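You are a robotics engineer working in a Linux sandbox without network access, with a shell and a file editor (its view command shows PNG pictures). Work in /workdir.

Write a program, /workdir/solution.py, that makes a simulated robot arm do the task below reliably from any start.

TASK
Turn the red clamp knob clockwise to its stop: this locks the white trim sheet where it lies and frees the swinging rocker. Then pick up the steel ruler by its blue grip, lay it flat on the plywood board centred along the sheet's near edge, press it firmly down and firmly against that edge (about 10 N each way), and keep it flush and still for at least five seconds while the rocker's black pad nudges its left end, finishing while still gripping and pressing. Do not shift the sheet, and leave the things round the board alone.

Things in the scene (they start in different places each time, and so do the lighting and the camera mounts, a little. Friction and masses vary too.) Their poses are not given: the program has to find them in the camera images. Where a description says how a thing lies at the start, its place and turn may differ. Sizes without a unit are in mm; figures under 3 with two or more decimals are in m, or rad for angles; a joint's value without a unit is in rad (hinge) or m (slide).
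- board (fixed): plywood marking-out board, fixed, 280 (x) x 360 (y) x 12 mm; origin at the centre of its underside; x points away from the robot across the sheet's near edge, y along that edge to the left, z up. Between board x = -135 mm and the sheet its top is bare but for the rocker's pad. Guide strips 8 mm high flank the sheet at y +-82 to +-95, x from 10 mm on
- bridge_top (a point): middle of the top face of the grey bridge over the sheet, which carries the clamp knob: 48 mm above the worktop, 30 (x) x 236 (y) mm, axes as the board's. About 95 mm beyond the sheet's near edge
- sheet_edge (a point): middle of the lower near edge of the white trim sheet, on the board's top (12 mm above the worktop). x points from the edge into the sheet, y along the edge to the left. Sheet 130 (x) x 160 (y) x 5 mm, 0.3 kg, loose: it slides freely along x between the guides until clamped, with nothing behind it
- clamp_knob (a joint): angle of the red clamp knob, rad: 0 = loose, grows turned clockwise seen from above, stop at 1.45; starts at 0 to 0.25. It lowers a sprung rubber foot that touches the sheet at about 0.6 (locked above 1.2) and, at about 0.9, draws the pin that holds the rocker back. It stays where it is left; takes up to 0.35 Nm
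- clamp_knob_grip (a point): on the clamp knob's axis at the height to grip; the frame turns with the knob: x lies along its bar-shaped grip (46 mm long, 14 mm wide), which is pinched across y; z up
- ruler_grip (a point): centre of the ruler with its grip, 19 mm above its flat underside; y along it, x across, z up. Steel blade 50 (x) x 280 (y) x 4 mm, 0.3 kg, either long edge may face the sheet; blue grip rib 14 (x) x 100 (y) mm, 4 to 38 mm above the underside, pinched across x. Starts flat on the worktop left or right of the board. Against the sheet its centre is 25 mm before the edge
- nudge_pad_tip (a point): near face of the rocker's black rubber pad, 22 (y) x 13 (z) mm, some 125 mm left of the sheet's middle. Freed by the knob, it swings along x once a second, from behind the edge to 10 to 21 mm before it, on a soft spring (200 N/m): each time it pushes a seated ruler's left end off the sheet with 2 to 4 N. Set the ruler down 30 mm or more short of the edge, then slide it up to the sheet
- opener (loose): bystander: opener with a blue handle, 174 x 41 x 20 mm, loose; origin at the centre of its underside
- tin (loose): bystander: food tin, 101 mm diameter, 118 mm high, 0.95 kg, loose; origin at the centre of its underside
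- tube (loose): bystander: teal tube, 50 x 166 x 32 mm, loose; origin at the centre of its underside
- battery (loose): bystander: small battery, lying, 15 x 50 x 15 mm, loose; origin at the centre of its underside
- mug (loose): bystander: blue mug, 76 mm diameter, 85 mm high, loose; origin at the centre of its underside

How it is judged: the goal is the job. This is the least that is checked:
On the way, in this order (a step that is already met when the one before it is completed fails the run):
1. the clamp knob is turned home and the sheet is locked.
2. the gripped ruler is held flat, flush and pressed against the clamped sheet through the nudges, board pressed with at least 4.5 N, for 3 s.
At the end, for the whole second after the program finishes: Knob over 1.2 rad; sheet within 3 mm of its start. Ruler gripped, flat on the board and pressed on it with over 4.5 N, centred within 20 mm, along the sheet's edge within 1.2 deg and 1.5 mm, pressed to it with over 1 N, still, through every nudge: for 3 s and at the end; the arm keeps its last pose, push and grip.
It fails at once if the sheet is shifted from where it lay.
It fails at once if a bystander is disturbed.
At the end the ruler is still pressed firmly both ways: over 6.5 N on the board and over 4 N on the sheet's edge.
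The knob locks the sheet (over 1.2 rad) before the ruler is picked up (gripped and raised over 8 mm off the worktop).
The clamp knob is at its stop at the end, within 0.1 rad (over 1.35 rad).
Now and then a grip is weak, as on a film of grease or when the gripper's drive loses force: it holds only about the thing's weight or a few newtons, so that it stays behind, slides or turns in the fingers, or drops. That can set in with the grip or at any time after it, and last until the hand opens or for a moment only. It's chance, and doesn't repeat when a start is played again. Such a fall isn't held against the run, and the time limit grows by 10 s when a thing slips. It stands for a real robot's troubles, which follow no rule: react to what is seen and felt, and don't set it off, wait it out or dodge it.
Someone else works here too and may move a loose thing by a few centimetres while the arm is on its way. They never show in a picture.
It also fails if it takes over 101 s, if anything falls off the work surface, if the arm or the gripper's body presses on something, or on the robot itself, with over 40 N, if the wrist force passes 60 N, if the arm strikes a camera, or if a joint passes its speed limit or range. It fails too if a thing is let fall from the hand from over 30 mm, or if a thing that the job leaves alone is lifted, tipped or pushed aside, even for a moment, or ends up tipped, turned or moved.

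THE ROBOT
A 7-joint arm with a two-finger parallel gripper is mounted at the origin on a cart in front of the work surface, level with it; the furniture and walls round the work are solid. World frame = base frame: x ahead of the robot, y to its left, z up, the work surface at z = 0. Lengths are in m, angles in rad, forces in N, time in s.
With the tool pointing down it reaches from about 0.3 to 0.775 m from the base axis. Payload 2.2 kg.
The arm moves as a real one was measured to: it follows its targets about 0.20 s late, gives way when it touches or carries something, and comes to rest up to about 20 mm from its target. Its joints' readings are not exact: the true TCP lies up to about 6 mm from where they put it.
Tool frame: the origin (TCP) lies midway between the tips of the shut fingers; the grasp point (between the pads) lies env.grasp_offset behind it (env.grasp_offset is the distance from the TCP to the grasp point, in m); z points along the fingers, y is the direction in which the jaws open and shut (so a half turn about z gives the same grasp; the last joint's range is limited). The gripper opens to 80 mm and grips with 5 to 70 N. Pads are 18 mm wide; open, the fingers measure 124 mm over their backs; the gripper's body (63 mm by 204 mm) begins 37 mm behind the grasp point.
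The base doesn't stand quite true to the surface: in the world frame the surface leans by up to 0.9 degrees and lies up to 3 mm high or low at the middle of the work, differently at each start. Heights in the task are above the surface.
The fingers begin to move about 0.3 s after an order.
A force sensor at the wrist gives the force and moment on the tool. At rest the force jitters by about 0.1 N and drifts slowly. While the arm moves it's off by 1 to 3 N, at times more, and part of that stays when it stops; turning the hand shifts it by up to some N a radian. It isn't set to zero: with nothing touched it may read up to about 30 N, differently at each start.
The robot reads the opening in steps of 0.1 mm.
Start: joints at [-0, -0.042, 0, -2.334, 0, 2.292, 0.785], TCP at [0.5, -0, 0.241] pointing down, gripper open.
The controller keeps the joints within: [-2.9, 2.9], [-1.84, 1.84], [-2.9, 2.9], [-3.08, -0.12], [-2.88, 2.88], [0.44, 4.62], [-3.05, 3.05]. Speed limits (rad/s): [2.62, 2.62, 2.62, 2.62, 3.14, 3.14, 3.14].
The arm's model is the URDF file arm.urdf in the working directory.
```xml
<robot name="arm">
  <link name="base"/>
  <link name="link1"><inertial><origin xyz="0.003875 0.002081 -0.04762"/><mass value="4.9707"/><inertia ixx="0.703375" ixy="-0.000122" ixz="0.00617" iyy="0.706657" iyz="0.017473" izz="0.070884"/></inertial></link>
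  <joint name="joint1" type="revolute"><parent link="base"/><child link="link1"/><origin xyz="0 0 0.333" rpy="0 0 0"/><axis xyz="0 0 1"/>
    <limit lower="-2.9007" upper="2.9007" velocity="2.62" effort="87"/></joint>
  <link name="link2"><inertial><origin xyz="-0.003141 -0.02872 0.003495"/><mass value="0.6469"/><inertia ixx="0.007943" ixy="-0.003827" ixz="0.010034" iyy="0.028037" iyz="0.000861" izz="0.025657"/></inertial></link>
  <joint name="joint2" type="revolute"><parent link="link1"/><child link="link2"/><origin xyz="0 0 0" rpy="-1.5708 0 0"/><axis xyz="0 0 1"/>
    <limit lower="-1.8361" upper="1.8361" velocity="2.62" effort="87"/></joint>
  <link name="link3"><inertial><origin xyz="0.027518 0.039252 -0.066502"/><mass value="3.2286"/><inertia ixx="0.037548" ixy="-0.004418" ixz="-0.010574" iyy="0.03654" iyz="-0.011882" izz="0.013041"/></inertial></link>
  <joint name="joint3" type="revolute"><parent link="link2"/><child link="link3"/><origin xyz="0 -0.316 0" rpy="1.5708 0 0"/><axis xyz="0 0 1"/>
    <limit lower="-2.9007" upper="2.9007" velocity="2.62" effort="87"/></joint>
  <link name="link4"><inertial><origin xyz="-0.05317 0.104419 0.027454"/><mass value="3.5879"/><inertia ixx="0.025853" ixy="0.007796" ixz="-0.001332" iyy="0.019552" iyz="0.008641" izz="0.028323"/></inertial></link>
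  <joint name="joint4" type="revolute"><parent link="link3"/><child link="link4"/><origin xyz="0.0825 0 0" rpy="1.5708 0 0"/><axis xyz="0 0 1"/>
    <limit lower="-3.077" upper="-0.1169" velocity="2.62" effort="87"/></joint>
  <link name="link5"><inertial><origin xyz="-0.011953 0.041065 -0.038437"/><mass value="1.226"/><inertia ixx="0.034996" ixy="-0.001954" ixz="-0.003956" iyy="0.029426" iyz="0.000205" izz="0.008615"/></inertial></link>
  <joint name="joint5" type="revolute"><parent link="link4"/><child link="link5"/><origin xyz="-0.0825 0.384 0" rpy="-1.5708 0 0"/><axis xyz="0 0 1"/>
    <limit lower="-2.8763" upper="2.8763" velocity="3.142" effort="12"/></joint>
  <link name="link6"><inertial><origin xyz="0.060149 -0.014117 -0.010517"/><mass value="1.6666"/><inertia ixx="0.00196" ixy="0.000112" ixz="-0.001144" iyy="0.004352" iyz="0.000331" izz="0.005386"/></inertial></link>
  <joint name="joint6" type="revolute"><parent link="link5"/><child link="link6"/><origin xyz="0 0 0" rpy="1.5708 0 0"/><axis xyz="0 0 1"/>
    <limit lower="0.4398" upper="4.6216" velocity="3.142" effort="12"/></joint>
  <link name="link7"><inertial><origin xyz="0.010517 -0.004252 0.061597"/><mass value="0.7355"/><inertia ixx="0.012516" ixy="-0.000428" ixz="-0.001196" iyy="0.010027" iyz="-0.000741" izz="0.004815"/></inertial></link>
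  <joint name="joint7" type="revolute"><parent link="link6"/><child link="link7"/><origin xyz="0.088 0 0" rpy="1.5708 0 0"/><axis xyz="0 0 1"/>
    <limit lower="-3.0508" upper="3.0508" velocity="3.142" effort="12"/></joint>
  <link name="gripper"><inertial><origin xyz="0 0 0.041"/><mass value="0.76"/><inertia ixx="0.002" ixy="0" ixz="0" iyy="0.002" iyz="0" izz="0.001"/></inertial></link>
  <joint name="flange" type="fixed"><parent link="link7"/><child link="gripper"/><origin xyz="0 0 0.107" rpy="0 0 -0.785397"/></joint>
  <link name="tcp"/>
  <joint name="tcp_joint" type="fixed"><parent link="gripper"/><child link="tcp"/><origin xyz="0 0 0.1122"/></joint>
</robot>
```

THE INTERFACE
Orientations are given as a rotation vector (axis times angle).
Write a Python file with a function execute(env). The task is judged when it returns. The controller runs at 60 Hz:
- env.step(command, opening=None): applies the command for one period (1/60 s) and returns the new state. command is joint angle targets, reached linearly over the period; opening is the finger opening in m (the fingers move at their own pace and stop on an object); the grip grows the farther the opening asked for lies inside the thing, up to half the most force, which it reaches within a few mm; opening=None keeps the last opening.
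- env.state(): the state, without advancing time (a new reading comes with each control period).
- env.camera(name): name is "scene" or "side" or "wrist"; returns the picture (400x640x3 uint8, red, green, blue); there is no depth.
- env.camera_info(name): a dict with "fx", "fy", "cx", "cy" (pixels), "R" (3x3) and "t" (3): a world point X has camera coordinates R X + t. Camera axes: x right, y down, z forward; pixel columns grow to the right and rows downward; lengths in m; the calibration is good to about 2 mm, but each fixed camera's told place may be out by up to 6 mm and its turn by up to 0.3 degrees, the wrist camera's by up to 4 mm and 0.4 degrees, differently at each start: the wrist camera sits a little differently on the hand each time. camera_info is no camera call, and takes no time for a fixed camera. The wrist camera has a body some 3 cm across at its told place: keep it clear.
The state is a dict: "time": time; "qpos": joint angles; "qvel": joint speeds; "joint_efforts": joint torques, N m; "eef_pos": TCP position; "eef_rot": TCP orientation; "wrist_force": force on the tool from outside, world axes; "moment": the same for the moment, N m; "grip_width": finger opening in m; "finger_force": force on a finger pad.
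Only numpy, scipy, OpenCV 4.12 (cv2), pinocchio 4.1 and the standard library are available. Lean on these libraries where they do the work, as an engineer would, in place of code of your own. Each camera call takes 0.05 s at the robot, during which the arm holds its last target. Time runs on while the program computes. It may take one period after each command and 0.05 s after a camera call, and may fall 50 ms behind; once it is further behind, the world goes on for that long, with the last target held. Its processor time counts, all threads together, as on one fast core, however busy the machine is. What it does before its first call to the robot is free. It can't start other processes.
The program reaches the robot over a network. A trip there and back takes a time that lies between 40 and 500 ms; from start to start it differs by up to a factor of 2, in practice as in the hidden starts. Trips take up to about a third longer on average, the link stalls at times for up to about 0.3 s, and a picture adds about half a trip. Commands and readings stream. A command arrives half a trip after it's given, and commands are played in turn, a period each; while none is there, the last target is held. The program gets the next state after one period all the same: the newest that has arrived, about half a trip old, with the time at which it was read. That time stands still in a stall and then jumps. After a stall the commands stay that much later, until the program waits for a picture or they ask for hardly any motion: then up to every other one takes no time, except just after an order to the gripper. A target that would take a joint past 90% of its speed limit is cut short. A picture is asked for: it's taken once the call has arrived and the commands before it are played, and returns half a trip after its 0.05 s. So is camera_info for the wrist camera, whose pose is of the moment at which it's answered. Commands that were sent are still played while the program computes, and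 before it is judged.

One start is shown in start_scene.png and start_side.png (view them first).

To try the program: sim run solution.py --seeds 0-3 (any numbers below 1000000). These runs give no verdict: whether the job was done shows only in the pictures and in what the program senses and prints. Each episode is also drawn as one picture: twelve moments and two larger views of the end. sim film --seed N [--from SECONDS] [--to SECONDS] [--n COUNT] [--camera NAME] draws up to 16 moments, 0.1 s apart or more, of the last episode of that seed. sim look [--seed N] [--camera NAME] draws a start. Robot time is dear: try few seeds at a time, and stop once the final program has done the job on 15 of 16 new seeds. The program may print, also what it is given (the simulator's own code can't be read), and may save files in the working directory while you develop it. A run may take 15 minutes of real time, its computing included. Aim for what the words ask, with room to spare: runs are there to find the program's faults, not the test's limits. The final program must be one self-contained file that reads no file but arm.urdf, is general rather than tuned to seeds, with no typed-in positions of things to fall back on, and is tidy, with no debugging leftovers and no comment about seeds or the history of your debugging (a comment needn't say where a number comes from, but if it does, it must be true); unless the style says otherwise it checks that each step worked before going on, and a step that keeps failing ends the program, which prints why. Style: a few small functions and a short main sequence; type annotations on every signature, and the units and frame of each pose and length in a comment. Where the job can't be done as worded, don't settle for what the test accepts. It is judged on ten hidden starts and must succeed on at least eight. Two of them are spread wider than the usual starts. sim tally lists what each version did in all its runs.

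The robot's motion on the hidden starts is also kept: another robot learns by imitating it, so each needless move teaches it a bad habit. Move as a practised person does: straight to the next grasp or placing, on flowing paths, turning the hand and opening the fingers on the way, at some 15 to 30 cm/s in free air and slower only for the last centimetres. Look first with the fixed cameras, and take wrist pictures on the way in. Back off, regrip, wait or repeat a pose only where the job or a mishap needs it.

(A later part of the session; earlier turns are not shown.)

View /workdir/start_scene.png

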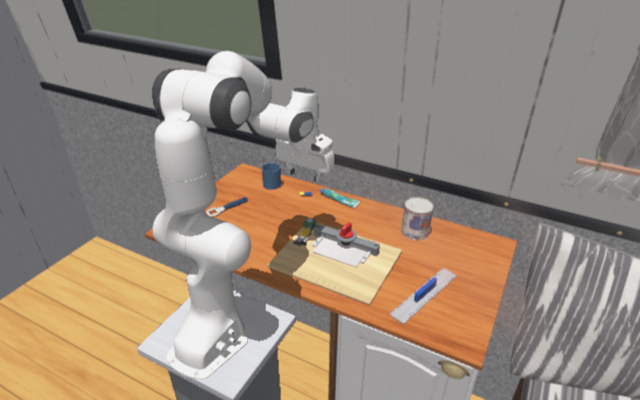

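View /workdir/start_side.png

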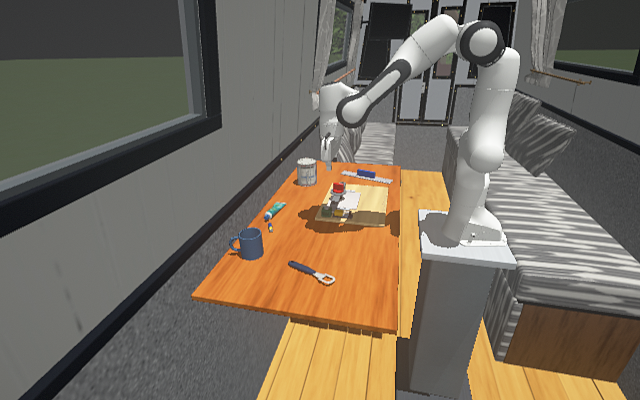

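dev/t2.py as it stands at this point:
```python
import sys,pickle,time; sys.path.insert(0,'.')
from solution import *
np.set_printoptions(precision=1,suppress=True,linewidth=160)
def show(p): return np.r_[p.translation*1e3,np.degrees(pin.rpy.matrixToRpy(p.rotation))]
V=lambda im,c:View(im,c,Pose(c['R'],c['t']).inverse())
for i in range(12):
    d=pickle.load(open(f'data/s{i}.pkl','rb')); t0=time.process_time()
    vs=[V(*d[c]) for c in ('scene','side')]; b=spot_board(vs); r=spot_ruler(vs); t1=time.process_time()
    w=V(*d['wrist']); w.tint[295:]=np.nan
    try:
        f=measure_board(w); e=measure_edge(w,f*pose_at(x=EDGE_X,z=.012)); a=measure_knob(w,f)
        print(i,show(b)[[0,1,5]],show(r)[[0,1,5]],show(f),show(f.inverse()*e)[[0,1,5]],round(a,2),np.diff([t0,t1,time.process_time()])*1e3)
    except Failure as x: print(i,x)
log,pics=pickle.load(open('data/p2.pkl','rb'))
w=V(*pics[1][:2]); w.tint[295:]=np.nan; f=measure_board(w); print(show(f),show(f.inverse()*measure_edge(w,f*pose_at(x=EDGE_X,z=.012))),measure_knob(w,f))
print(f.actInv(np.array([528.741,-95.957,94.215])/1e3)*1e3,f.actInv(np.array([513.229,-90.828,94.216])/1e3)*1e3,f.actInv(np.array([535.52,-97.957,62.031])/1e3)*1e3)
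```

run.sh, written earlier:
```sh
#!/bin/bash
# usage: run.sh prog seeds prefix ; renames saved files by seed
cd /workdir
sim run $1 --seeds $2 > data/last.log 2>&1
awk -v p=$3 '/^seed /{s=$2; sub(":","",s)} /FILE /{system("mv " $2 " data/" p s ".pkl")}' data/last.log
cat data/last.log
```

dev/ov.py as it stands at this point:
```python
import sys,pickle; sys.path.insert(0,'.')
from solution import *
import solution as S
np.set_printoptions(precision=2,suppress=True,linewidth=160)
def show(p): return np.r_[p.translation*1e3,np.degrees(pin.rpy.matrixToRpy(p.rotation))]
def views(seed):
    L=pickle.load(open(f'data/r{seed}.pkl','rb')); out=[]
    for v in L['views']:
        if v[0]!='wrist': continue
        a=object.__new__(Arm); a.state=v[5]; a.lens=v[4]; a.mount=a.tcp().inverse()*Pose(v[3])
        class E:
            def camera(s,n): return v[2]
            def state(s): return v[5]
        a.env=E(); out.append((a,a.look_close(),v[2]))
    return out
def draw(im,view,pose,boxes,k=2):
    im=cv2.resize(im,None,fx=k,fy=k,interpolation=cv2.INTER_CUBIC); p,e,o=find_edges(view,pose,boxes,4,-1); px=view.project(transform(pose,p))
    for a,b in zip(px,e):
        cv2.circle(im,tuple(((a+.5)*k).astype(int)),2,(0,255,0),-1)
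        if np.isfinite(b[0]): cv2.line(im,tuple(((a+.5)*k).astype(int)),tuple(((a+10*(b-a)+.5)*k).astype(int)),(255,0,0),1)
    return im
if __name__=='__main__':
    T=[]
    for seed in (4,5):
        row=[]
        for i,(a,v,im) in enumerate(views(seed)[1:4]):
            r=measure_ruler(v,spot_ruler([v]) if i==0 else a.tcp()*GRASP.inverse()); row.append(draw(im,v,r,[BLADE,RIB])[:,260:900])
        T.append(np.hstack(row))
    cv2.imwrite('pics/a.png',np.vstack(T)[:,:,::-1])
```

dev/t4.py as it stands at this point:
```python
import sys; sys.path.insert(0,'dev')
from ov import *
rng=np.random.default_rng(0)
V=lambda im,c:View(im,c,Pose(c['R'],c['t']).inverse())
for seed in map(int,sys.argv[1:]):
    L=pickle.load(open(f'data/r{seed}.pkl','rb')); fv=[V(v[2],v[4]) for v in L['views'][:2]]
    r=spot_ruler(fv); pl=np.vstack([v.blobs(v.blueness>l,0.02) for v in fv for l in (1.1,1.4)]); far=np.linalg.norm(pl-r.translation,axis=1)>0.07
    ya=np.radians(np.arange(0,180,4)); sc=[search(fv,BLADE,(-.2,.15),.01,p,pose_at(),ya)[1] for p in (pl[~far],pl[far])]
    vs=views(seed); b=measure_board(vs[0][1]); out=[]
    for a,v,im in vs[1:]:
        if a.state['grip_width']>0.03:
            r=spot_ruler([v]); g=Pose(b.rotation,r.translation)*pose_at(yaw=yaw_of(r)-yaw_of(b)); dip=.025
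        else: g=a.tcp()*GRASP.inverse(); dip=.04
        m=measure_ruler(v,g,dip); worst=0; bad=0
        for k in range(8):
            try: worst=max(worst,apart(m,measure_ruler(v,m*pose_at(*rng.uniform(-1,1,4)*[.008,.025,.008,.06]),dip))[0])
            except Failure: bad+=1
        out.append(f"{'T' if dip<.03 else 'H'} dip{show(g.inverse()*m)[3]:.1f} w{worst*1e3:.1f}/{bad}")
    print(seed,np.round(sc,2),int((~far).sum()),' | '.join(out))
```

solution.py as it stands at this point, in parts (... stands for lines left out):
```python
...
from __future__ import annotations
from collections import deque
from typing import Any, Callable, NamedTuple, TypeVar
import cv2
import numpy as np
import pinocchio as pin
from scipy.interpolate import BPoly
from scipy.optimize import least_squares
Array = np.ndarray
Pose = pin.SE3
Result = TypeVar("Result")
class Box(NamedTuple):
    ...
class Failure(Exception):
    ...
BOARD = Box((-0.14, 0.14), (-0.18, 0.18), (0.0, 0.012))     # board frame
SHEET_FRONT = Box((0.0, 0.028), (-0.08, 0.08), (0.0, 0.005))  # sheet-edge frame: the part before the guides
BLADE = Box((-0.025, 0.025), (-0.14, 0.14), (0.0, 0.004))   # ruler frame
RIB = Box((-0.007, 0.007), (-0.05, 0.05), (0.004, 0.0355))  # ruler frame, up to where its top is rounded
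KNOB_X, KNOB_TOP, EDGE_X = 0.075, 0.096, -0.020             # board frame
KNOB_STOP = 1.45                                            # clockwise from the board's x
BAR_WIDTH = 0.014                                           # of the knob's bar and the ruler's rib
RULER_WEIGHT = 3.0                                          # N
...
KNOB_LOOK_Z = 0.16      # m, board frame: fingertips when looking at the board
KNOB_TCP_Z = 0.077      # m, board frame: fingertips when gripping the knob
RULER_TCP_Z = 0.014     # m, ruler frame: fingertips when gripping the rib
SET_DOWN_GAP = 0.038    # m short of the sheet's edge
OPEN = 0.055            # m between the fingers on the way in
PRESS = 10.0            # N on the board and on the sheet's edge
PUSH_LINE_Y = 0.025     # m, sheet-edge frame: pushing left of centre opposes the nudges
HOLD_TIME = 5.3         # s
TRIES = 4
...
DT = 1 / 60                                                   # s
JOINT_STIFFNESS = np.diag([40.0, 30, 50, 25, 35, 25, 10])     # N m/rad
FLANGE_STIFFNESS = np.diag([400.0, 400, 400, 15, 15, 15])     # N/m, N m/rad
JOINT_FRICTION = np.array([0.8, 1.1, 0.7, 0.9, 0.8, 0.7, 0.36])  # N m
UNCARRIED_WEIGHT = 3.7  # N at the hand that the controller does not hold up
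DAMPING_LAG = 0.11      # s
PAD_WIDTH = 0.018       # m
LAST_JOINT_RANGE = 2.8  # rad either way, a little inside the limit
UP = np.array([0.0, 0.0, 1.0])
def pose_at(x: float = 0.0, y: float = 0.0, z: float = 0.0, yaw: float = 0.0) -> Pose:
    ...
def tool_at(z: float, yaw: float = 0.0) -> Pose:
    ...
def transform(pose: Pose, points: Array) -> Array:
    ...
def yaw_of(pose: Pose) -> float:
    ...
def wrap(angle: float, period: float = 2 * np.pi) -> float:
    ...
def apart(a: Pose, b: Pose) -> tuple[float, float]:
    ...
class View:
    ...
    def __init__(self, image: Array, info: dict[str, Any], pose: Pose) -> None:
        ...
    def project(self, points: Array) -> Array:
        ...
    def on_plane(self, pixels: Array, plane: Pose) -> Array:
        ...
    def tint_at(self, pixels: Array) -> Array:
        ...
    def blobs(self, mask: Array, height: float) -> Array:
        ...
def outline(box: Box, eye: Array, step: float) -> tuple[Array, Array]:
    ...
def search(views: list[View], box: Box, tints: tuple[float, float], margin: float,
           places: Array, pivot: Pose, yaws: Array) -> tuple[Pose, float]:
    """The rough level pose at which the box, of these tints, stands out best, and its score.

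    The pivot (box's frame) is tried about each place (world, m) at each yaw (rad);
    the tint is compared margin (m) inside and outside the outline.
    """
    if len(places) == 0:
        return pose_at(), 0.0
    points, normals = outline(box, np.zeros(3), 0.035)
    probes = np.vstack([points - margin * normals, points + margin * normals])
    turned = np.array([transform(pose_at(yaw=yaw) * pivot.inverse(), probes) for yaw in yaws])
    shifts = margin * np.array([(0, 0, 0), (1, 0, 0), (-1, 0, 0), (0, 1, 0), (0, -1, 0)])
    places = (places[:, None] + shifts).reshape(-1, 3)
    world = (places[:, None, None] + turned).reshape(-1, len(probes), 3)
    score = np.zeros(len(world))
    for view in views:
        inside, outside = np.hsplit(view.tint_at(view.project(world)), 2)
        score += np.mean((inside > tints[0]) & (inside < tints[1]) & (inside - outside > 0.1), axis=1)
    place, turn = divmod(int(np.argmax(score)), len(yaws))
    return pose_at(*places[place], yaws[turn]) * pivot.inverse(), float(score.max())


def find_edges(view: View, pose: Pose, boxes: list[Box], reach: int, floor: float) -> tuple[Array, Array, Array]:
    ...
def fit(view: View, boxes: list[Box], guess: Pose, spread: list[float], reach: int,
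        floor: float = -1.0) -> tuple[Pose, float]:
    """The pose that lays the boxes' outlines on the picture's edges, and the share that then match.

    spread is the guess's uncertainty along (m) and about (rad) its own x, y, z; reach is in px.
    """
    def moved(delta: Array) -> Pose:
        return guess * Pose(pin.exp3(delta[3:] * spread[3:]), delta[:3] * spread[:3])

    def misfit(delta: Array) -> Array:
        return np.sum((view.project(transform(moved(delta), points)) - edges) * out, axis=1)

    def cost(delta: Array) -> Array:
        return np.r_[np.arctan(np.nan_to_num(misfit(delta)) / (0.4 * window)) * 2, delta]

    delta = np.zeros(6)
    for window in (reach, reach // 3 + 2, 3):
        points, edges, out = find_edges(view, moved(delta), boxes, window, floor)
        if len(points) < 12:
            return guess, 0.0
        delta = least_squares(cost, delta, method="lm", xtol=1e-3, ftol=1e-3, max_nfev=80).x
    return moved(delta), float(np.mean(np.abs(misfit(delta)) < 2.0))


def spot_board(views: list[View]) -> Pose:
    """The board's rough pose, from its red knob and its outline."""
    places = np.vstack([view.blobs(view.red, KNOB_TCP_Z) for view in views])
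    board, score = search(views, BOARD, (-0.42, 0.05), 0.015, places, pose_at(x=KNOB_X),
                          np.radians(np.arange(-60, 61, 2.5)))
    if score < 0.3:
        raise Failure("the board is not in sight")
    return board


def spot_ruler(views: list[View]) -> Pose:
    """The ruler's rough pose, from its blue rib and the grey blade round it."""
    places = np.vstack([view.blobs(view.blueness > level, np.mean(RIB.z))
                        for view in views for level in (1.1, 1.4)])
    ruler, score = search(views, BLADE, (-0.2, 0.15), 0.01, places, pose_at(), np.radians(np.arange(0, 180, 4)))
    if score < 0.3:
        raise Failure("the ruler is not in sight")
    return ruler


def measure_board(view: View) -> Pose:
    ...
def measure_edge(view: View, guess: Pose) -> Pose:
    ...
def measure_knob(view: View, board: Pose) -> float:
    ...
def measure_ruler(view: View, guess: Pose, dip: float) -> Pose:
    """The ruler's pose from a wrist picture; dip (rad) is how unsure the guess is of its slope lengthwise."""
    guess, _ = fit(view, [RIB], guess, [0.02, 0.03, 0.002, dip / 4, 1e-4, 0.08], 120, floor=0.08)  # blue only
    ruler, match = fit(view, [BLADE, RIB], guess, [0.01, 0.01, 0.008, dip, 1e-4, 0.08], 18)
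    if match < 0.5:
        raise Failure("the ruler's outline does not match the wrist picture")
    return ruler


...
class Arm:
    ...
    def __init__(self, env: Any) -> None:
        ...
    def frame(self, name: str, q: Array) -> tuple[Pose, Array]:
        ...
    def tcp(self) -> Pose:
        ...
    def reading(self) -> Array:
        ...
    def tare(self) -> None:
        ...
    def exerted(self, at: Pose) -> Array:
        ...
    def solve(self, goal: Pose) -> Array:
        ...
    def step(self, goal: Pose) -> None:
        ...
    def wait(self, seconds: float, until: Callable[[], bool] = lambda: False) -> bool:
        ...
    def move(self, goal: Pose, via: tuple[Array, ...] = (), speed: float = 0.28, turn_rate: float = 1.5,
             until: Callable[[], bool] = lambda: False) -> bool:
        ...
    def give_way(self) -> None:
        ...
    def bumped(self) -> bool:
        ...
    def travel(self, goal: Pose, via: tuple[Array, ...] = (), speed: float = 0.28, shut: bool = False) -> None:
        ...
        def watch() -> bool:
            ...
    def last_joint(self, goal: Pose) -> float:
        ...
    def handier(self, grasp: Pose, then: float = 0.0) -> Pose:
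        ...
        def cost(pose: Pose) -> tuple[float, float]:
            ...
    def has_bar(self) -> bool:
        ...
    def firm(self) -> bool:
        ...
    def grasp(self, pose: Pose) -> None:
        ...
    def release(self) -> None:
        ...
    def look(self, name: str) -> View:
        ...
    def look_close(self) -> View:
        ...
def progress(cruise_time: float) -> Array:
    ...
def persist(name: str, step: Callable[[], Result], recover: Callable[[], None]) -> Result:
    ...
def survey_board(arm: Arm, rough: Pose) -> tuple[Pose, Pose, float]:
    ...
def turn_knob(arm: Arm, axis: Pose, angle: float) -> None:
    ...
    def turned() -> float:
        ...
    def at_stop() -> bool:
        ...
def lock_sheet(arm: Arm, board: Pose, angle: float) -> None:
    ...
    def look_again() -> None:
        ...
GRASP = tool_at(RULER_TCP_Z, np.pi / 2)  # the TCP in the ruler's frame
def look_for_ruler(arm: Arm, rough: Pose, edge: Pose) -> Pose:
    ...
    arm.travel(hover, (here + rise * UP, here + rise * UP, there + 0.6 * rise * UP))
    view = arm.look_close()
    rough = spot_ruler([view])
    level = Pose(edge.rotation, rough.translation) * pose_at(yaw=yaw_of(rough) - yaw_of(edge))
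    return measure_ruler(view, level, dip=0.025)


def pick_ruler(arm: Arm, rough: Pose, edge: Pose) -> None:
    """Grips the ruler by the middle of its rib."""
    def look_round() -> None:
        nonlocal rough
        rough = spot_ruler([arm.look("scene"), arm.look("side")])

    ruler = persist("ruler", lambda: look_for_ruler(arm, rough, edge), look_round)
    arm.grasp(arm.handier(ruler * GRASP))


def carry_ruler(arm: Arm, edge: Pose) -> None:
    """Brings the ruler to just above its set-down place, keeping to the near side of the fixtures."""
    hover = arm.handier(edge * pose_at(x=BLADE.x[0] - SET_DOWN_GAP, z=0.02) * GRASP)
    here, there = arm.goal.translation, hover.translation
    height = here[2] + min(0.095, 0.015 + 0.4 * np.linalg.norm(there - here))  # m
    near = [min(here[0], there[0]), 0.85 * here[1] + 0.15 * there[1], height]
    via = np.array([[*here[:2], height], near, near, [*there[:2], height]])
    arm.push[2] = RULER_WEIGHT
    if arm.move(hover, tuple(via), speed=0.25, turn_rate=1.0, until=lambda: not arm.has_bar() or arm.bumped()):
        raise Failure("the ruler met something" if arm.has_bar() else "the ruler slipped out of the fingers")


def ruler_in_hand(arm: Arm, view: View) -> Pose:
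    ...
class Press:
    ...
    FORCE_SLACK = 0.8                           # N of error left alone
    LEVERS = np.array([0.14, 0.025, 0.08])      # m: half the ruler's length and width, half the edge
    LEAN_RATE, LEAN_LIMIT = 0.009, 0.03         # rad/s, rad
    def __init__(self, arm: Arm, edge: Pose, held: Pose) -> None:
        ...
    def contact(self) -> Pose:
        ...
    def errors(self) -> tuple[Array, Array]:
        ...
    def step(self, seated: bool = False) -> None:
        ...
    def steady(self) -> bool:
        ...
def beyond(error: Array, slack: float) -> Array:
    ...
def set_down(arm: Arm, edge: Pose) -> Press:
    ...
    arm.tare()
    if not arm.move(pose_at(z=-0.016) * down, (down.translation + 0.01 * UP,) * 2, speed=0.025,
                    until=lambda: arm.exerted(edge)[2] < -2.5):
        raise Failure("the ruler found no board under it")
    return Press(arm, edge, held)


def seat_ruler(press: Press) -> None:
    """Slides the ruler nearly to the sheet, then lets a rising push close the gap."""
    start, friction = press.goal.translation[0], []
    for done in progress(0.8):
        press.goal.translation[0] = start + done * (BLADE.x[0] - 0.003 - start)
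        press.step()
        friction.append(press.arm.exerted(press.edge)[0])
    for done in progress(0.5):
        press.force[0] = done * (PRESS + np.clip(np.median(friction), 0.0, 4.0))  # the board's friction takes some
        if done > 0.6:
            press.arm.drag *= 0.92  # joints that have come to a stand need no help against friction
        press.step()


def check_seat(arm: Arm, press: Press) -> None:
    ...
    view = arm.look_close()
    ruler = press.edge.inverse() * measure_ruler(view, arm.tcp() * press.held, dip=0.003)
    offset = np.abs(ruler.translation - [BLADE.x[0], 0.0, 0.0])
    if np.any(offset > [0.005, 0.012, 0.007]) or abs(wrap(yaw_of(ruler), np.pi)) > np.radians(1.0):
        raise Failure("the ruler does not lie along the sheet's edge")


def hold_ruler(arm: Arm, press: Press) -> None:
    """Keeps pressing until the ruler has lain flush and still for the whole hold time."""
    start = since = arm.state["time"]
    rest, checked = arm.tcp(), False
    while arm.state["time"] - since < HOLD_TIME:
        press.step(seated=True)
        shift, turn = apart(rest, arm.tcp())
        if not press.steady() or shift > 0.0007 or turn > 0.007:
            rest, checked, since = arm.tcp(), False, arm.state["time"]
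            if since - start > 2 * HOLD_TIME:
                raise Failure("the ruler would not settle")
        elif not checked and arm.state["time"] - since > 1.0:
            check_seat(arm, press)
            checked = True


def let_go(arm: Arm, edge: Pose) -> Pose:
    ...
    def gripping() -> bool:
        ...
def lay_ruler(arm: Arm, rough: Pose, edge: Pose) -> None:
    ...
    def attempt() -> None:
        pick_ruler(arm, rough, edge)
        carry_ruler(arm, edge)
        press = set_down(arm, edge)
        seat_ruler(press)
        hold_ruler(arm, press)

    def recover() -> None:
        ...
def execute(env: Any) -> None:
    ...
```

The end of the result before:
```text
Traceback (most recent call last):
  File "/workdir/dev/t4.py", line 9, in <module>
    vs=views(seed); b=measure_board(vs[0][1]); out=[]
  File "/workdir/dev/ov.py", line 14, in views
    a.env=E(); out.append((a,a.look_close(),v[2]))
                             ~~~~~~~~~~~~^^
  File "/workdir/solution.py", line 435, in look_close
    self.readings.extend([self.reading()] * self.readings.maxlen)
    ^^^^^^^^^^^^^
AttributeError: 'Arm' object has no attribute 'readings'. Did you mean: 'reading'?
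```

```bash
cd /workdir; sed -i 's/a.state=v\[5\];/a.state=v[5]; a.readings=deque(maxlen=10);/' dev/ov.py; OMP_NUM_THREADS=1 python dev/t4.py 2 4 5 6 7 8 9 10 11 12 13 14 15 16 17
```

```text
2 [1.23 0.62] 4 T dip0.5 w0.0/0 | H dip0.3 w19.5/2 | H dip-1.6 w24.7/1
4 [1.42 0.62] 3 T dip-0.8 w0.0/0 | H dip-1.9 w10.6/1 | H dip-0.4 w16.6/0
5 [1.65 0.65] 4 T dip0.8 w0.0/0 | H dip-0.9 w22.1/1 | H dip-2.2 w25.0/0 | T dip0.1 w0.0/0 | H dip-0.4 w24.6/1 | H dip-1.9 w24.1/1 | H dip-1.6 w20.7/1
6 [1.69 0.46] 4 T dip0.8 w0.0/0 | H dip-0.5 w24.3/0 | H dip-1.2 w18.9/1 | H dip-1.0 w23.9/0
7 [1.5  0.73] 4 T dip-0.7 w0.0/0 | H dip-0.2 w23.7/1 | H dip0.4 w16.8/0
8 [1.23 0.88] 4 T dip0.3 w0.0/0 | H dip-0.5 w24.3/1 | H dip0.7 w15.1/1 | H dip0.7 w17.2/1
9 [1.58 0.62] 4 T dip-0.3 w47.1/0 | H dip0.4 w23.2/1 | H dip-0.5 w44.2/0
10 [1.31 0.77] 4 T dip-1.2 w0.0/0 | H dip-0.4 w25.0/1 | H dip0.2 w22.7/0 | H dip0.3 w22.0/1
11 [1.23 0.58] 4 T dip-1.2 w0.0/0 | H dip-0.3 w23.5/1 | H dip0.8 w22.0/1
12 [1.88 0.5 ] 4 T dip-1.0 w0.0/0 | T dip-0.4 w0.0/0 | H dip0.1 w22.5/1 | H dip0.9 w0.1/3
13 [1.42 0.73] 4 T dip-0.3 w0.0/0 | H dip-0.6 w24.6/2 | H dip-1.3 w23.7/2 | H dip-1.6 w24.5/1
14 [1.23 0.77] 4 T dip-1.0 w0.0/0 | T dip-1.0 w0.0/0 | T dip-0.9 w0.0/0 | T dip-1.0 w30.7/0 | T dip-1.0 w0.0/0 | T dip-0.9 w0.0/0 | H dip-0.5 w23.4/1 | H dip-1.1 w24.2/1
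15 [1.38 0.69] 4 T dip-0.4 w0.0/0 | H dip-0.0 w19.0/2 | H dip0.8 w22.8/1
16 [1.69 0.62] 4 T dip-0.3 w0.0/0 | H dip-0.4 w24.4/1 | H dip-0.8 w16.7/2
17 [1.08 0.58] 4 T dip-0.9 w0.0/0 | H dip-0.2 w23.5/3 | H dip-0.8 w18.5/2
```

```bash
cd /workdir; python - <<'E'
s=open('solution.py').read()
def rep(a,b):
    global s
    assert s.count(a)==1,a
    s=s.replace(a,b)
rep("for window in (reach, reach // 3 + 2, 3):","for window in (reach, reach, reach // 3 + 2, 3):")
rep('''        score += np.mean((inside > tints[0]) & (inside < tints[1]) & (inside - outside > 0.1), axis=1)
''','''        score += np.mean((inside > tints[0]) & (inside < tints[1]) & (inside - outside > 0.1), axis=1) ** 4
''')
rep("float(score.max())","float(score.max() ** 0.25)")
rep("(0.0, 0.035)","(0.0, 0.035)") if False else None
open('solution.py','w').write(s)
E
sed -i 's/rng.uniform(-1,1,4)\*\[.008,.025,.008,.06\]/rng.uniform(-1,1,4)*([.008,.025,.01,.06] if dip<.03 else [.003,.018,.006,.03])/' dev/t4.py;  OMP_NUM_THREADS=1 python dev/t4.py 2 4 5 6 7 8 9 10 11 12 13 14 15 16 17
```

```text
2 [0.89 0.54] 4 T dip0.5 w83.8/0 | H dip0.3 w15.9/0 | H dip-1.6 w17.8/0
4 [0.91 0.5 ] 3 T dip-0.8 w0.0/0 | H dip-1.9 w13.4/0 | H dip-0.4 w12.0/0
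5 [0.98 0.41] 4 T dip0.8 w65.9/0 | H dip-0.9 w16.7/0 | H dip-2.2 w18.0/0 | T dip0.1 w0.0/0 | H dip-0.4 w17.7/0 | H dip-1.9 w17.4/0 | H dip-1.6 w14.9/0
6 [1.01 0.35] 4 T dip0.8 w0.0/0 | H dip-0.5 w16.3/0 | H dip-1.2 w13.6/0 | H dip-1.0 w0.1/0
7 [0.91 0.5 ] 4 T dip-0.7 w0.0/0 | H dip-0.2 w0.0/0 | H dip0.4 w12.1/0
8 [1.   0.53] 4 T dip0.3 w0.0/0 | H dip-0.5 w17.5/1 | H dip0.7 w15.9/0 | H dip0.7 w17.6/0
9 [0.96 0.5 ] 4 T dip-0.4 w33.9/0 | H dip0.4 w17.5/0 | H dip-0.5 w29.1/0
10 [0.86 0.62] 4 T dip-1.2 w0.0/0 | H dip-0.4 w18.0/0 | H dip0.2 w16.4/0 | H dip0.3 w15.8/0
11 [0.89 0.42] 4 T dip-1.2 w0.0/0 | H dip-0.3 w11.7/0 | H dip0.8 w15.4/0
12 [1.13 0.42] 4 T dip-1.0 w0.0/0 | T dip-0.4 w0.0/0 | H dip0.1 w16.2/0 | H dip0.9 w17.9/0
13 [0.96 0.47] 4 T dip-0.3 w0.0/0 | H dip-0.6 w17.7/0 | H dip-1.3 w15.1/0 | H dip-1.6 w17.6/0
14 [0.89 0.58] 4 T dip-0.9 w0.0/0 | T dip-1.0 w0.0/0 | T dip-0.9 w61.8/0 | T dip-1.0 w61.7/0 | T dip-1.0 w0.0/0 | T dip-0.9 w0.0/0 | H dip-0.5 w14.1/0 | H dip-1.1 w17.5/0
15 [0.9 0.5] 4 T dip-0.4 w0.0/0 | H dip-0.0 w13.9/0 | H dip0.8 w16.5/0
16 [1.05 0.42] 4 T dip-0.3 w0.0/0 | H dip-0.4 w17.6/0 | H dip-0.8 w12.8/0
17 [0.85 0.42] 4 T dip-0.9 w0.0/0 | H dip-0.2 w16.9/0 | H dip-0.8 w13.3/0
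```

```bash
cd /workdir; python - <<'E'
s=open('solution.py').read()
def rep(a,b):
    global s
    assert s.count(a)==1,a
    s=s.replace(a,b)
rep("120, floor=0.08)","120, floor=0.0)")
rep('''        score += np.mean((inside > tints[0]) & (inside < tints[1]) & (inside - outside > 0.1), axis=1) ** 4
''','''        hits = np.sum((inside > tints[0]) & (inside < tints[1]) & (inside - outside > 0.1), axis=1)
        in_sight = np.maximum(np.isfinite(inside + outside).sum(axis=1), 0.65 * len(points))
        score += (hits / in_sight) ** 4  # one clear view counts for more than two vague ones
''')
rep('''    if score < 0.3:
        raise Failure("the board''','''    if score < 0.5:
        raise Failure("the board''')
rep('''    if score < 0.3:
        raise Failure("the ruler''','''    if score < 0.66:
        raise Failure("the ruler''')
open('solution.py','w').write(s)
E
cat > dev/t5.py <<'E'
import sys; sys.path.insert(0,'dev')
from ov import *
a,v,im=views(16)[2]; m=measure_ruler(v,a.tcp()*GRASP.inverse(),.04)
for dy in (-.018,-.012,.012,.018):
    g=m*pose_at(y=dy); p,e,o=find_edges(v,g,[RIB],120,0.0); print(dy,len(p),np.round(np.sum((e-v.project(transform(g,p)))*o,1)))
    print(show(m.inverse()*fit(v,[RIB],g,[0.02, 0.03, 0.002, .01, 1e-4, 0.08],120,0.0)[0]))
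E
python dev/t5.py
```

```text
-0.018 7 [-0. -1. 47. 47. 47. 47. 45.]
[  0. -18.   0.   0.   0.   0.]
-0.012 8 [-1. -1. -1. 32. 32. 32. 32. 31.]
[ -0. -12.   0.   0.   0.   0.]
0.012 14 [ -1.  -1. -15.  -0.  -1.  -1.  -1.  -1.  nan -36. -35. -35. -35. -36.]
[-0.21 -0.71 -1.93 -0.11  0.    0.51]
0.018 16 [ -0.  -0. -10.  nan  -1.  -1.  -1.  -1.  -2.  nan  nan -55. -53. -53. -53. -54.]
[-0.21 -0.71 -1.92 -0.11  0.    0.5 ]
```

```bash
cd /workdir; sed -i 's/if len(points) < 12:/if len(points) < 5:/' solution.py; OMP_NUM_THREADS=1 python dev/t4.py 2 4 5 6 7 8 9 10 11 12 13 14 15 16 17
```

```text
2 [0.89 0.54] 4 T dip0.5 w65.4/0 | H dip0.3 w0.0/0 | H dip-1.6 w0.1/0
4 [0.91 0.5 ] 3 T dip-0.8 w0.0/0 | H dip-1.9 w0.1/0 | H dip-0.4 w0.1/0
5 [0.98 0.41] 4 T dip0.8 w0.0/0 | H dip-0.9 w0.0/0 | H dip-2.2 w0.2/0 | T dip0.1 w0.0/0 | H dip-0.4 w0.0/0 | H dip-1.9 w0.1/0 | H dip-1.6 w0.1/0
6 [1.01 0.35] 4 T dip0.8 w0.0/0 | H dip-0.5 w0.0/0 | H dip-1.2 w0.1/0 | H dip-1.0 w0.1/0
7 [0.91 0.5 ] 4 T dip-0.7 w0.0/0 | H dip-0.2 w0.0/0 | H dip0.4 w0.0/0
8 [1.   0.53] 4 T dip0.3 w0.0/0 | H dip-0.5 w0.0/0 | H dip0.7 w0.0/0 | H dip0.7 w0.1/0
9 [0.96 0.5 ] 4 T dip-0.4 w0.0/0 | H dip0.5 w0.0/0 | H dip-0.6 w0.0/0
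10 [0.86 0.62] 4 T dip-1.2 w0.0/0 | H dip-0.4 w0.0/0 | H dip0.2 w0.0/0 | H dip0.3 w0.1/0
11 [0.89 0.42] 4 T dip-1.2 w0.0/0 | H dip-0.3 w0.0/0 | H dip0.8 w0.0/0
12 [1.13 0.42] 4 T dip-1.0 w0.0/0 | T dip-0.4 w0.0/0 | H dip0.1 w0.0/0 | H dip0.9 w0.1/0
13 [0.96 0.47] 4 T dip-0.3 w0.0/0 | H dip-0.6 w0.0/0 | H dip-1.3 w0.1/0 | H dip-1.6 w0.1/0
14 [0.89 0.58] 4 T dip-0.9 w0.0/0 | T dip-1.0 w0.0/0 | T dip-0.9 w0.0/0 | T dip-1.0 w0.0/0 | T dip-1.0 w0.0/0 | T dip-0.9 w0.0/0 | H dip-0.5 w0.0/0 | H dip-1.1 w0.2/0
15 [0.9 0.5] 4 T dip-0.4 w0.0/0 | H dip-0.1 w0.0/0 | H dip0.8 w0.1/0
16 [1.05 0.42] 4 T dip-0.3 w0.0/0 | H dip-0.4 w0.0/0 | H dip-0.8 w0.1/0
17 [0.85 0.42] 4 T dip-0.9 w0.0/0 | H dip-0.2 w0.0/0 | H dip-0.8 w0.2/0
```

```bash
cd /workdir; sed -i 's|for window in (reach, reach, reach // 3 + 2, 3):|for window in (reach // 3 + 2, reach, reach // 3 + 2, 3):|' solution.py; OMP_NUM_THREADS=1 python dev/t4.py 2 5 9 14 | cut -c1-170; OMP_NUM_THREADS=1 python dev/t2.py | cut -c1-130
cat > dev/fault.py <<'E'

def execute(env):
    P={'phase':None,'n':0,'on':False,'done':set()}
    def phase(name):
        f=getattr(S,name)
        def g(*a,**k):
            P['phase']=name; P['n']=0; return f(*a,**k)
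        setattr(S,name,g)
    for n in ('turn_knob','pick_ruler','carry_ruler','set_down','seat_ruler','hold_ruler'): phase(n)
    lf=S.look_for_ruler
    def look(*a):
        r=lf(*a)
        if 'aim' in FAULTS and 'aim' not in P['done']: P['done'].add('aim'); return r*S.pose_at(*FAULTS['aim'])
        return r
    S.look_for_ruler=look
    class W:
        def __getattr__(s,k): return getattr(env,k)
        def step(s,q,o):
            P['n']+=1; f=FAULTS.get(P['phase'])
            if f and P['n']==f[0] and P['phase'] not in P['done']: P['done'].add(P['phase']); P['on']=f[1]; print('INJECT',P['phase'],env.state()['time'])
            if o!=0.0: P['on']=False
            return env.step(q,P['on'] or o)
    run(W())
E
mk(){ (cat dev/h.py; echo "FAULTS=$2"; cat dev/fault.py) > dev/f_$1.py; }
mk a "{'turn_knob':(110,0.019),'carry_ruler':(75,0.018)}"; mk b "{'aim':(0.028,0,0),'hold_ruler':(120,0.0139)}"; mk c "{'aim':(0,0.022,0),'seat_ruler':(30,0.0139)}"
F='grep -v -e search -e FILE -e printed -e ruler_in_hand'
dev/run.sh dev/f_a.py 18 r | $F; dev/run.sh dev/f_b.py 6 r | $F;  dev/run.sh dev/f_c.py 19 r | $F
```

```text
2 [0.89 0.54] 4 T dip0.5 w65.4/0 | H dip0.3 w0.0/0 | H dip-1.6 w0.0/0
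5 [0.98 0.41] 4 T dip0.8 w0.0/0 | H dip-0.9 w0.0/0 | H dip-2.2 w0.2/0 | T dip0.1 w0.0/0 | H dip-0.4 w0.0/0 | H dip-1.9 w0.1/0 | H dip-1.6 w0.1/0
9 [0.96 0.5 ] 4 T dip-0.4 w0.0/0 | H dip0.5 w0.0/0 | H dip-0.6 w0.0/0
14 [0.89 0.58] 4 T dip-0.9 w0.0/0 | T dip-1.0 w0.0/0 | T dip-0.9 w0.0/0 | T dip-1.0 w0.0/0 | T dip-1.0 w0.0/0 | T dip-0.9 w0.0/0 | H dip-0.5 w0.0/0 | H dip-1.1 w0.2/0
0 [524.7 -47.4 -10. ] [ 475.6 -413.4  104. ] [533.2 -63.    4.    0.2  -0.3  -8.5] [-17.1   0.2   0.1] 0.18 [51.2 34.7]
1 [508.6 -94.7  12.5] [492.4 224.8   0. ] [ 519.  -104.4    1.8   -0.5    0.6    9.7] [-22.    0.5  -0. ] 0.19 [49.4 34.5]
2 [460.2 -58.3  -7.5] [ 484.3 -466.2  176. ] [461.1 -88.6  -0.6  -0.3  -0.6  -7.2] [-19.4  -0.1  -0. ] 0.22 [40.9 28.8]
3 [533.   17.3   2.5] [ 420.6 -333.2   60. ] [551.4   4.3  -1.2  -0.3  -1.1   2.5] [-24.3  -0.   -0. ] 0.22 [35.8 29.6]
4 [460.9 -36.6  -7.5] [446.7 381.9 108. ] [477.  -56.2   0.2  -0.6  -0.   -7.1] [-19.1   0.4  -0. ] 0.16 [39.6 35.7]
5 [436.9  70.8  -2.5] [ 404.8 -344.   152. ] [446.   64.4  -3.5  -0.1  -0.5  -3.5] [-24.7  -0.2   0.2] 0.13 [42.7 31.2]
6 [442.7 -98.2  -2.5] [ 444.4 -441.   140. ] [ 433.9 -119.5    7.4   -0.1    0.3   -1.5] [-15.    0.6   0.1] 0.23 [45.  30.7]
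7 [528.6  -4.   -7.5] [522.9 343.  172. ] [543.5  -3.9   2.1  -0.1  -0.5  -4.2] [-22.3  -0.   -0. ] 0.04 [38.1 30.1]
8 [514.5  14.6   7.5] [ 494.7 -362.5  112. ] [520.5  17.8  -0.4  -1.    0.1   6.4] [-16.4  -0.2  -0. ] 0.08 [39.2 36.5]
9 [538.9 -30.9   5. ] [ 414.7 -419.2   24. ] [551.1 -56.6   1.   -0.9   0.    6.3] [-18.2   0.3   0. ] 0.19 [37.3 38.9]
10 [ 509.5 -138.6   -7.5] [535.5 425.1 100. ] [ 513.3 -157.5    2.    -0.     0.1   -5.9] [-20.7  -0.1   0.1] 0.12 [43.4 31.9]
11 [ 441.9 -151.8   -7.5] [409.8 269.3 128. ] [ 470.4 -165.9   -1.2   -1.3   -0.8   -8.3] [-24.3  -0.8   0.1] 0.23 [43.6 34.4]
[458.6 -86.8  -2.   -0.   -0.5  -7.1] [-19.4   0.2  13.1  -0.   -0.   -0.1] 0.21712260828555585
[71.5 -0.5 95.6] [55.4  2.7 95.8] [78.2 -1.7 63.4]
seed 18: ran (34.66 s, 0.16 s of it while the program computed)
  peaks (forces smoothed over 0.04 s; joint_speed as a share of its limit): {'wrist_N': 14.07, 'joint_speed': 0.42}; upsets: ['ruler was moved 35 mm at 10.7 s']
      1.6-  1.6 fit [ 454.46 -133.51    2.03   -0.31   -1.03   -7.38] 0.942
      1.6-  1.6 fit [ 438.9  -131.26   14.67   -0.31   -1.03   -7.36] 0.6
      1.6-  1.6 measure_knob 0.214
    INJECT turn_knob 3.7167
      1.6-  4.2 turn_knob FAIL the knob turned in the fingers
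    knob: the knob turned in the fingers; trying again
      4.9-  4.9 measure_knob 0.264
      4.9-  8.7 turn_knob 
     11.4- 11.4 fit [448.68 399.37   5.72  -1.55  -0.07  62.01] 1.0
      8.7- 13.3 pick_ruler 
    INJECT carry_ruler 14.5417
     13.3- 15.2 carry_ruler FAIL the ruler slipped out of the fingers
    ruler: the ruler slipped out of the fingers; trying again
     15.2- 18.9 let_go [ 389.52  137.57   12.      0.      0.   -155.58]
     19.5- 19.5 fit [390.54 140.97  14.41  -3.78  -0.72  22.8 ] 1.0
     18.9- 21.3 pick_ruler 
     21.3- 23.3 carry_ruler 
     23.3- 23.3 fit [ 374.14 -121.43   32.15   -0.62    0.95  172.36] 1.0
     23.3- 23.3 fit [ 439.32 -131.32   14.68   -0.32   -1.03   -7.1 ] 0.385
     23.3- 24.8 set_down 
     24.8- 27.1 seat_ruler 
     28.9- 28.9 fit [ 413.73 -128.21   15.33   -0.08    1.34  172.79] 0.771
     28.9- 28.9 check_seat 
     27.1- 33.2 hold_ruler 
    done: the sheet is locked and the ruler is held along its edge
    END felt [ 11.36  -0.87 -10.36   0.07  -0.08  -0.22] want [ 12.13   0.   -11.  ] trim/lean [ 1.77  0.    1.36  0.   -0.24  0.  ] pose [-25.94  -0.67  -0.64  -0.29   0.32 179.71]
seed 18 drawn, picture: /workdir/pics/film_31_18.png
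1 run
seed 6: ran (49.93 s, 0.22 s of it while the program computed)
  peaks (forces smoothed over 0.04 s; joint_speed as a share of its limit): {'wrist_N': 24.27, 'joint_speed': 0.41}
      1.3-  1.3 fit [ 430.02 -119.47    4.35   -0.37    0.44   -1.49] 0.939
      1.3-  1.3 fit [ 415.49 -119.03   18.04   -0.37    0.44   -1.48] 0.487
      1.3-  1.3 measure_knob 0.223
      1.3-  5.4 turn_knob 
      7.4-  7.4 fit [ 441.86 -450.17    7.02    1.39   -0.13  143.07] 1.0
      5.4-  8.9 pick_ruler FAIL the hand met something on its way
    ruler: the hand met something on its way; trying again
      8.9-  9.1 let_go [ 420.97 -434.49   12.      0.     -0.    142.82]
      9.6-  9.6 fit [ 440.27 -449.18    8.      1.28   -0.14  143.49] 1.0
      9.1- 11.5 pick_ruler 
     11.5- 13.8 carry_ruler 
     13.8- 13.8 fit [ 350.4  -112.94   37.15    0.22   -0.54  178.5 ] 1.0
     13.8- 13.8 fit [ 415.72 -123.34   18.08   -0.37    0.44   -0.99] 0.414
     13.8- 15.7 set_down 
     15.7- 17.0 seat_ruler FAIL the grip gave way under the pressing
    ruler: the grip gave way under the pressing; trying again
     17.0- 19.1 let_go [ 355.78 -124.1    12.      0.     -0.    178.88]
     19.8- 19.8 fit [ 339.3  -124.34   22.05   -0.57    0.44   -1.09] 1.0
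     19.1- 21.7 pick_ruler 
     21.7- 22.2 carry_ruler 
     22.2- 22.2 fit [ 351.08 -113.69   44.75    0.14   -0.28  178.48] 1.0
     22.2- 22.2 fit [ 414.92 -119.02   18.04   -0.37    0.44   -1.22] 0.379
     22.2- 23.8 set_down 
     23.8- 26.1 seat_ruler 
     27.6- 27.6 fit [ 389.09 -119.2    19.02    0.31   -0.03  178.75] 0.806
     27.6- 27.6 check_seat 
    INJECT hold_ruler 28.325
     26.1- 28.9 hold_ruler FAIL the grip gave way under the pressing
    ruler: the grip gave way under the pressing; trying again
     28.9- 30.9 let_go [ 358.69 -122.55   12.      0.     -0.    178.55]
     31.5- 31.5 fit [ 353.67 -120.66   22.95   -0.58    0.44   -1.29] 1.0
     30.9- 33.2 pick_ruler 
     33.2- 33.7 carry_ruler 
     33.7- 33.7 fit [ 353.91 -115.29   41.08    0.09   -0.47  178.77] 1.0
     33.7- 33.7 fit [ 414.84 -119.02   18.04   -0.37    0.44   -1.07] 0.393
     33.7- 35.2 set_down 
     35.2- 37.5 seat_ruler 
     41.7- 41.7 fit [ 389.05 -119.17   18.95    0.33   -0.19  178.77] 0.806
     41.7- 41.7 check_seat 
     44.1- 44.1 fit [ 389.07 -119.2    19.02    0.32   -0.18  178.78] 0.806
     44.1- 44.1 check_seat 
     37.5- 48.4 hold_ruler 
    done: the sheet is locked and the ruler is held along its edge
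    END felt [ 13.18   0.68 -11.78  -0.05   0.06  -0.25] want [ 12.46   0.   -11.  ] trim/lean [-2.96  0.   10.67  0.   -0.26  0.  ] pose [-25.65  -0.74   0.99  -0.01   0.26 179.56]
seed 6 drawn, picture: /workdir/pics/film_32_6.png
1 run
seed 19: ran (36.45 s, 0.14 s of it while the program computed)
  peaks (forces smoothed over 0.04 s; joint_speed as a share of its limit): {'wrist_N': 14.45, 'joint_speed': 0.46}
      1.8-  1.8 fit [ 526.52 -114.63   -2.74   -0.22   -0.95   -7.96] 0.943
      1.8-  1.8 fit [ 504.39 -111.43    9.74   -0.21   -0.95   -8.09] 0.6
      1.8-  1.8 measure_knob 0.204
      1.8-  5.8 turn_knob 
      8.5-  8.5 fit [493.32 228.78   2.68   0.69  -0.92  -1.  ] 1.0
      5.8- 10.2 pick_ruler 
     10.2- 12.5 carry_ruler 
     12.5- 12.5 fit [ 437.37 -124.63   26.72    3.36   -0.85   -8.31] 1.0
     12.5- 12.5 set_down FAIL the ruler is not held true and firm
    ruler: the ruler is not held true and firm; trying again
     12.5- 15.1 let_go [ 441.9  -104.7    12.      0.      0.     -7.99]
     15.7- 15.7 fit [ 436.54 -127.     11.03   -0.71    0.95  171.47] 0.981
     15.1- 17.8 pick_ruler 
     17.8- 18.3 carry_ruler 
     18.3- 18.3 fit [445.34 -98.8   28.73  -2.    -1.05  -8.37] 1.0
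     18.3- 18.3 fit [ 500.52 -110.88    9.66   -0.22   -0.95   -7.87] 0.429
     18.3- 19.6 set_down 
    INJECT seat_ruler 20.0083
     19.6- 20.7 seat_ruler FAIL the grip gave way under the pressing
    ruler: the grip gave way under the pressing; trying again
     20.7- 22.8 let_go [ 463.04 -110.21   12.      0.      0.     -7.73]
     23.4- 23.4 fit [ 460.49 -105.     11.69   -0.39    0.95  171.86] 1.0
     22.8- 25.2 pick_ruler 
     25.2- 25.7 carry_ruler 
     25.7- 25.7 fit [ 442.12 -101.42   31.1    -0.04   -0.82   -8.28] 1.0
     25.7- 25.7 fit [ 503.8  -107.81    9.71   -0.21   -0.95   -8.11] 0.607
     25.7- 27.4 set_down 
     27.4- 29.7 seat_ruler 
     30.7- 30.7 fit [ 477.67 -104.15   11.51   -0.03   -1.35   -7.65] 0.722
     30.7- 30.7 check_seat 
     29.7- 35.0 hold_ruler 
    done: the sheet is locked and the ruler is held along its edge
    END felt [ 11.6    0.57 -10.29  -0.41  -0.11  -0.34] want [ 12.43   0.   -11.  ] trim/lean [ 0.62  0.    4.71  0.   -0.21  0.  ] pose [-26.17  -0.26   1.71   0.06  -0.36  -0.13]
seed 19 drawn, picture: /workdir/pics/film_33_19.png
1 run
```

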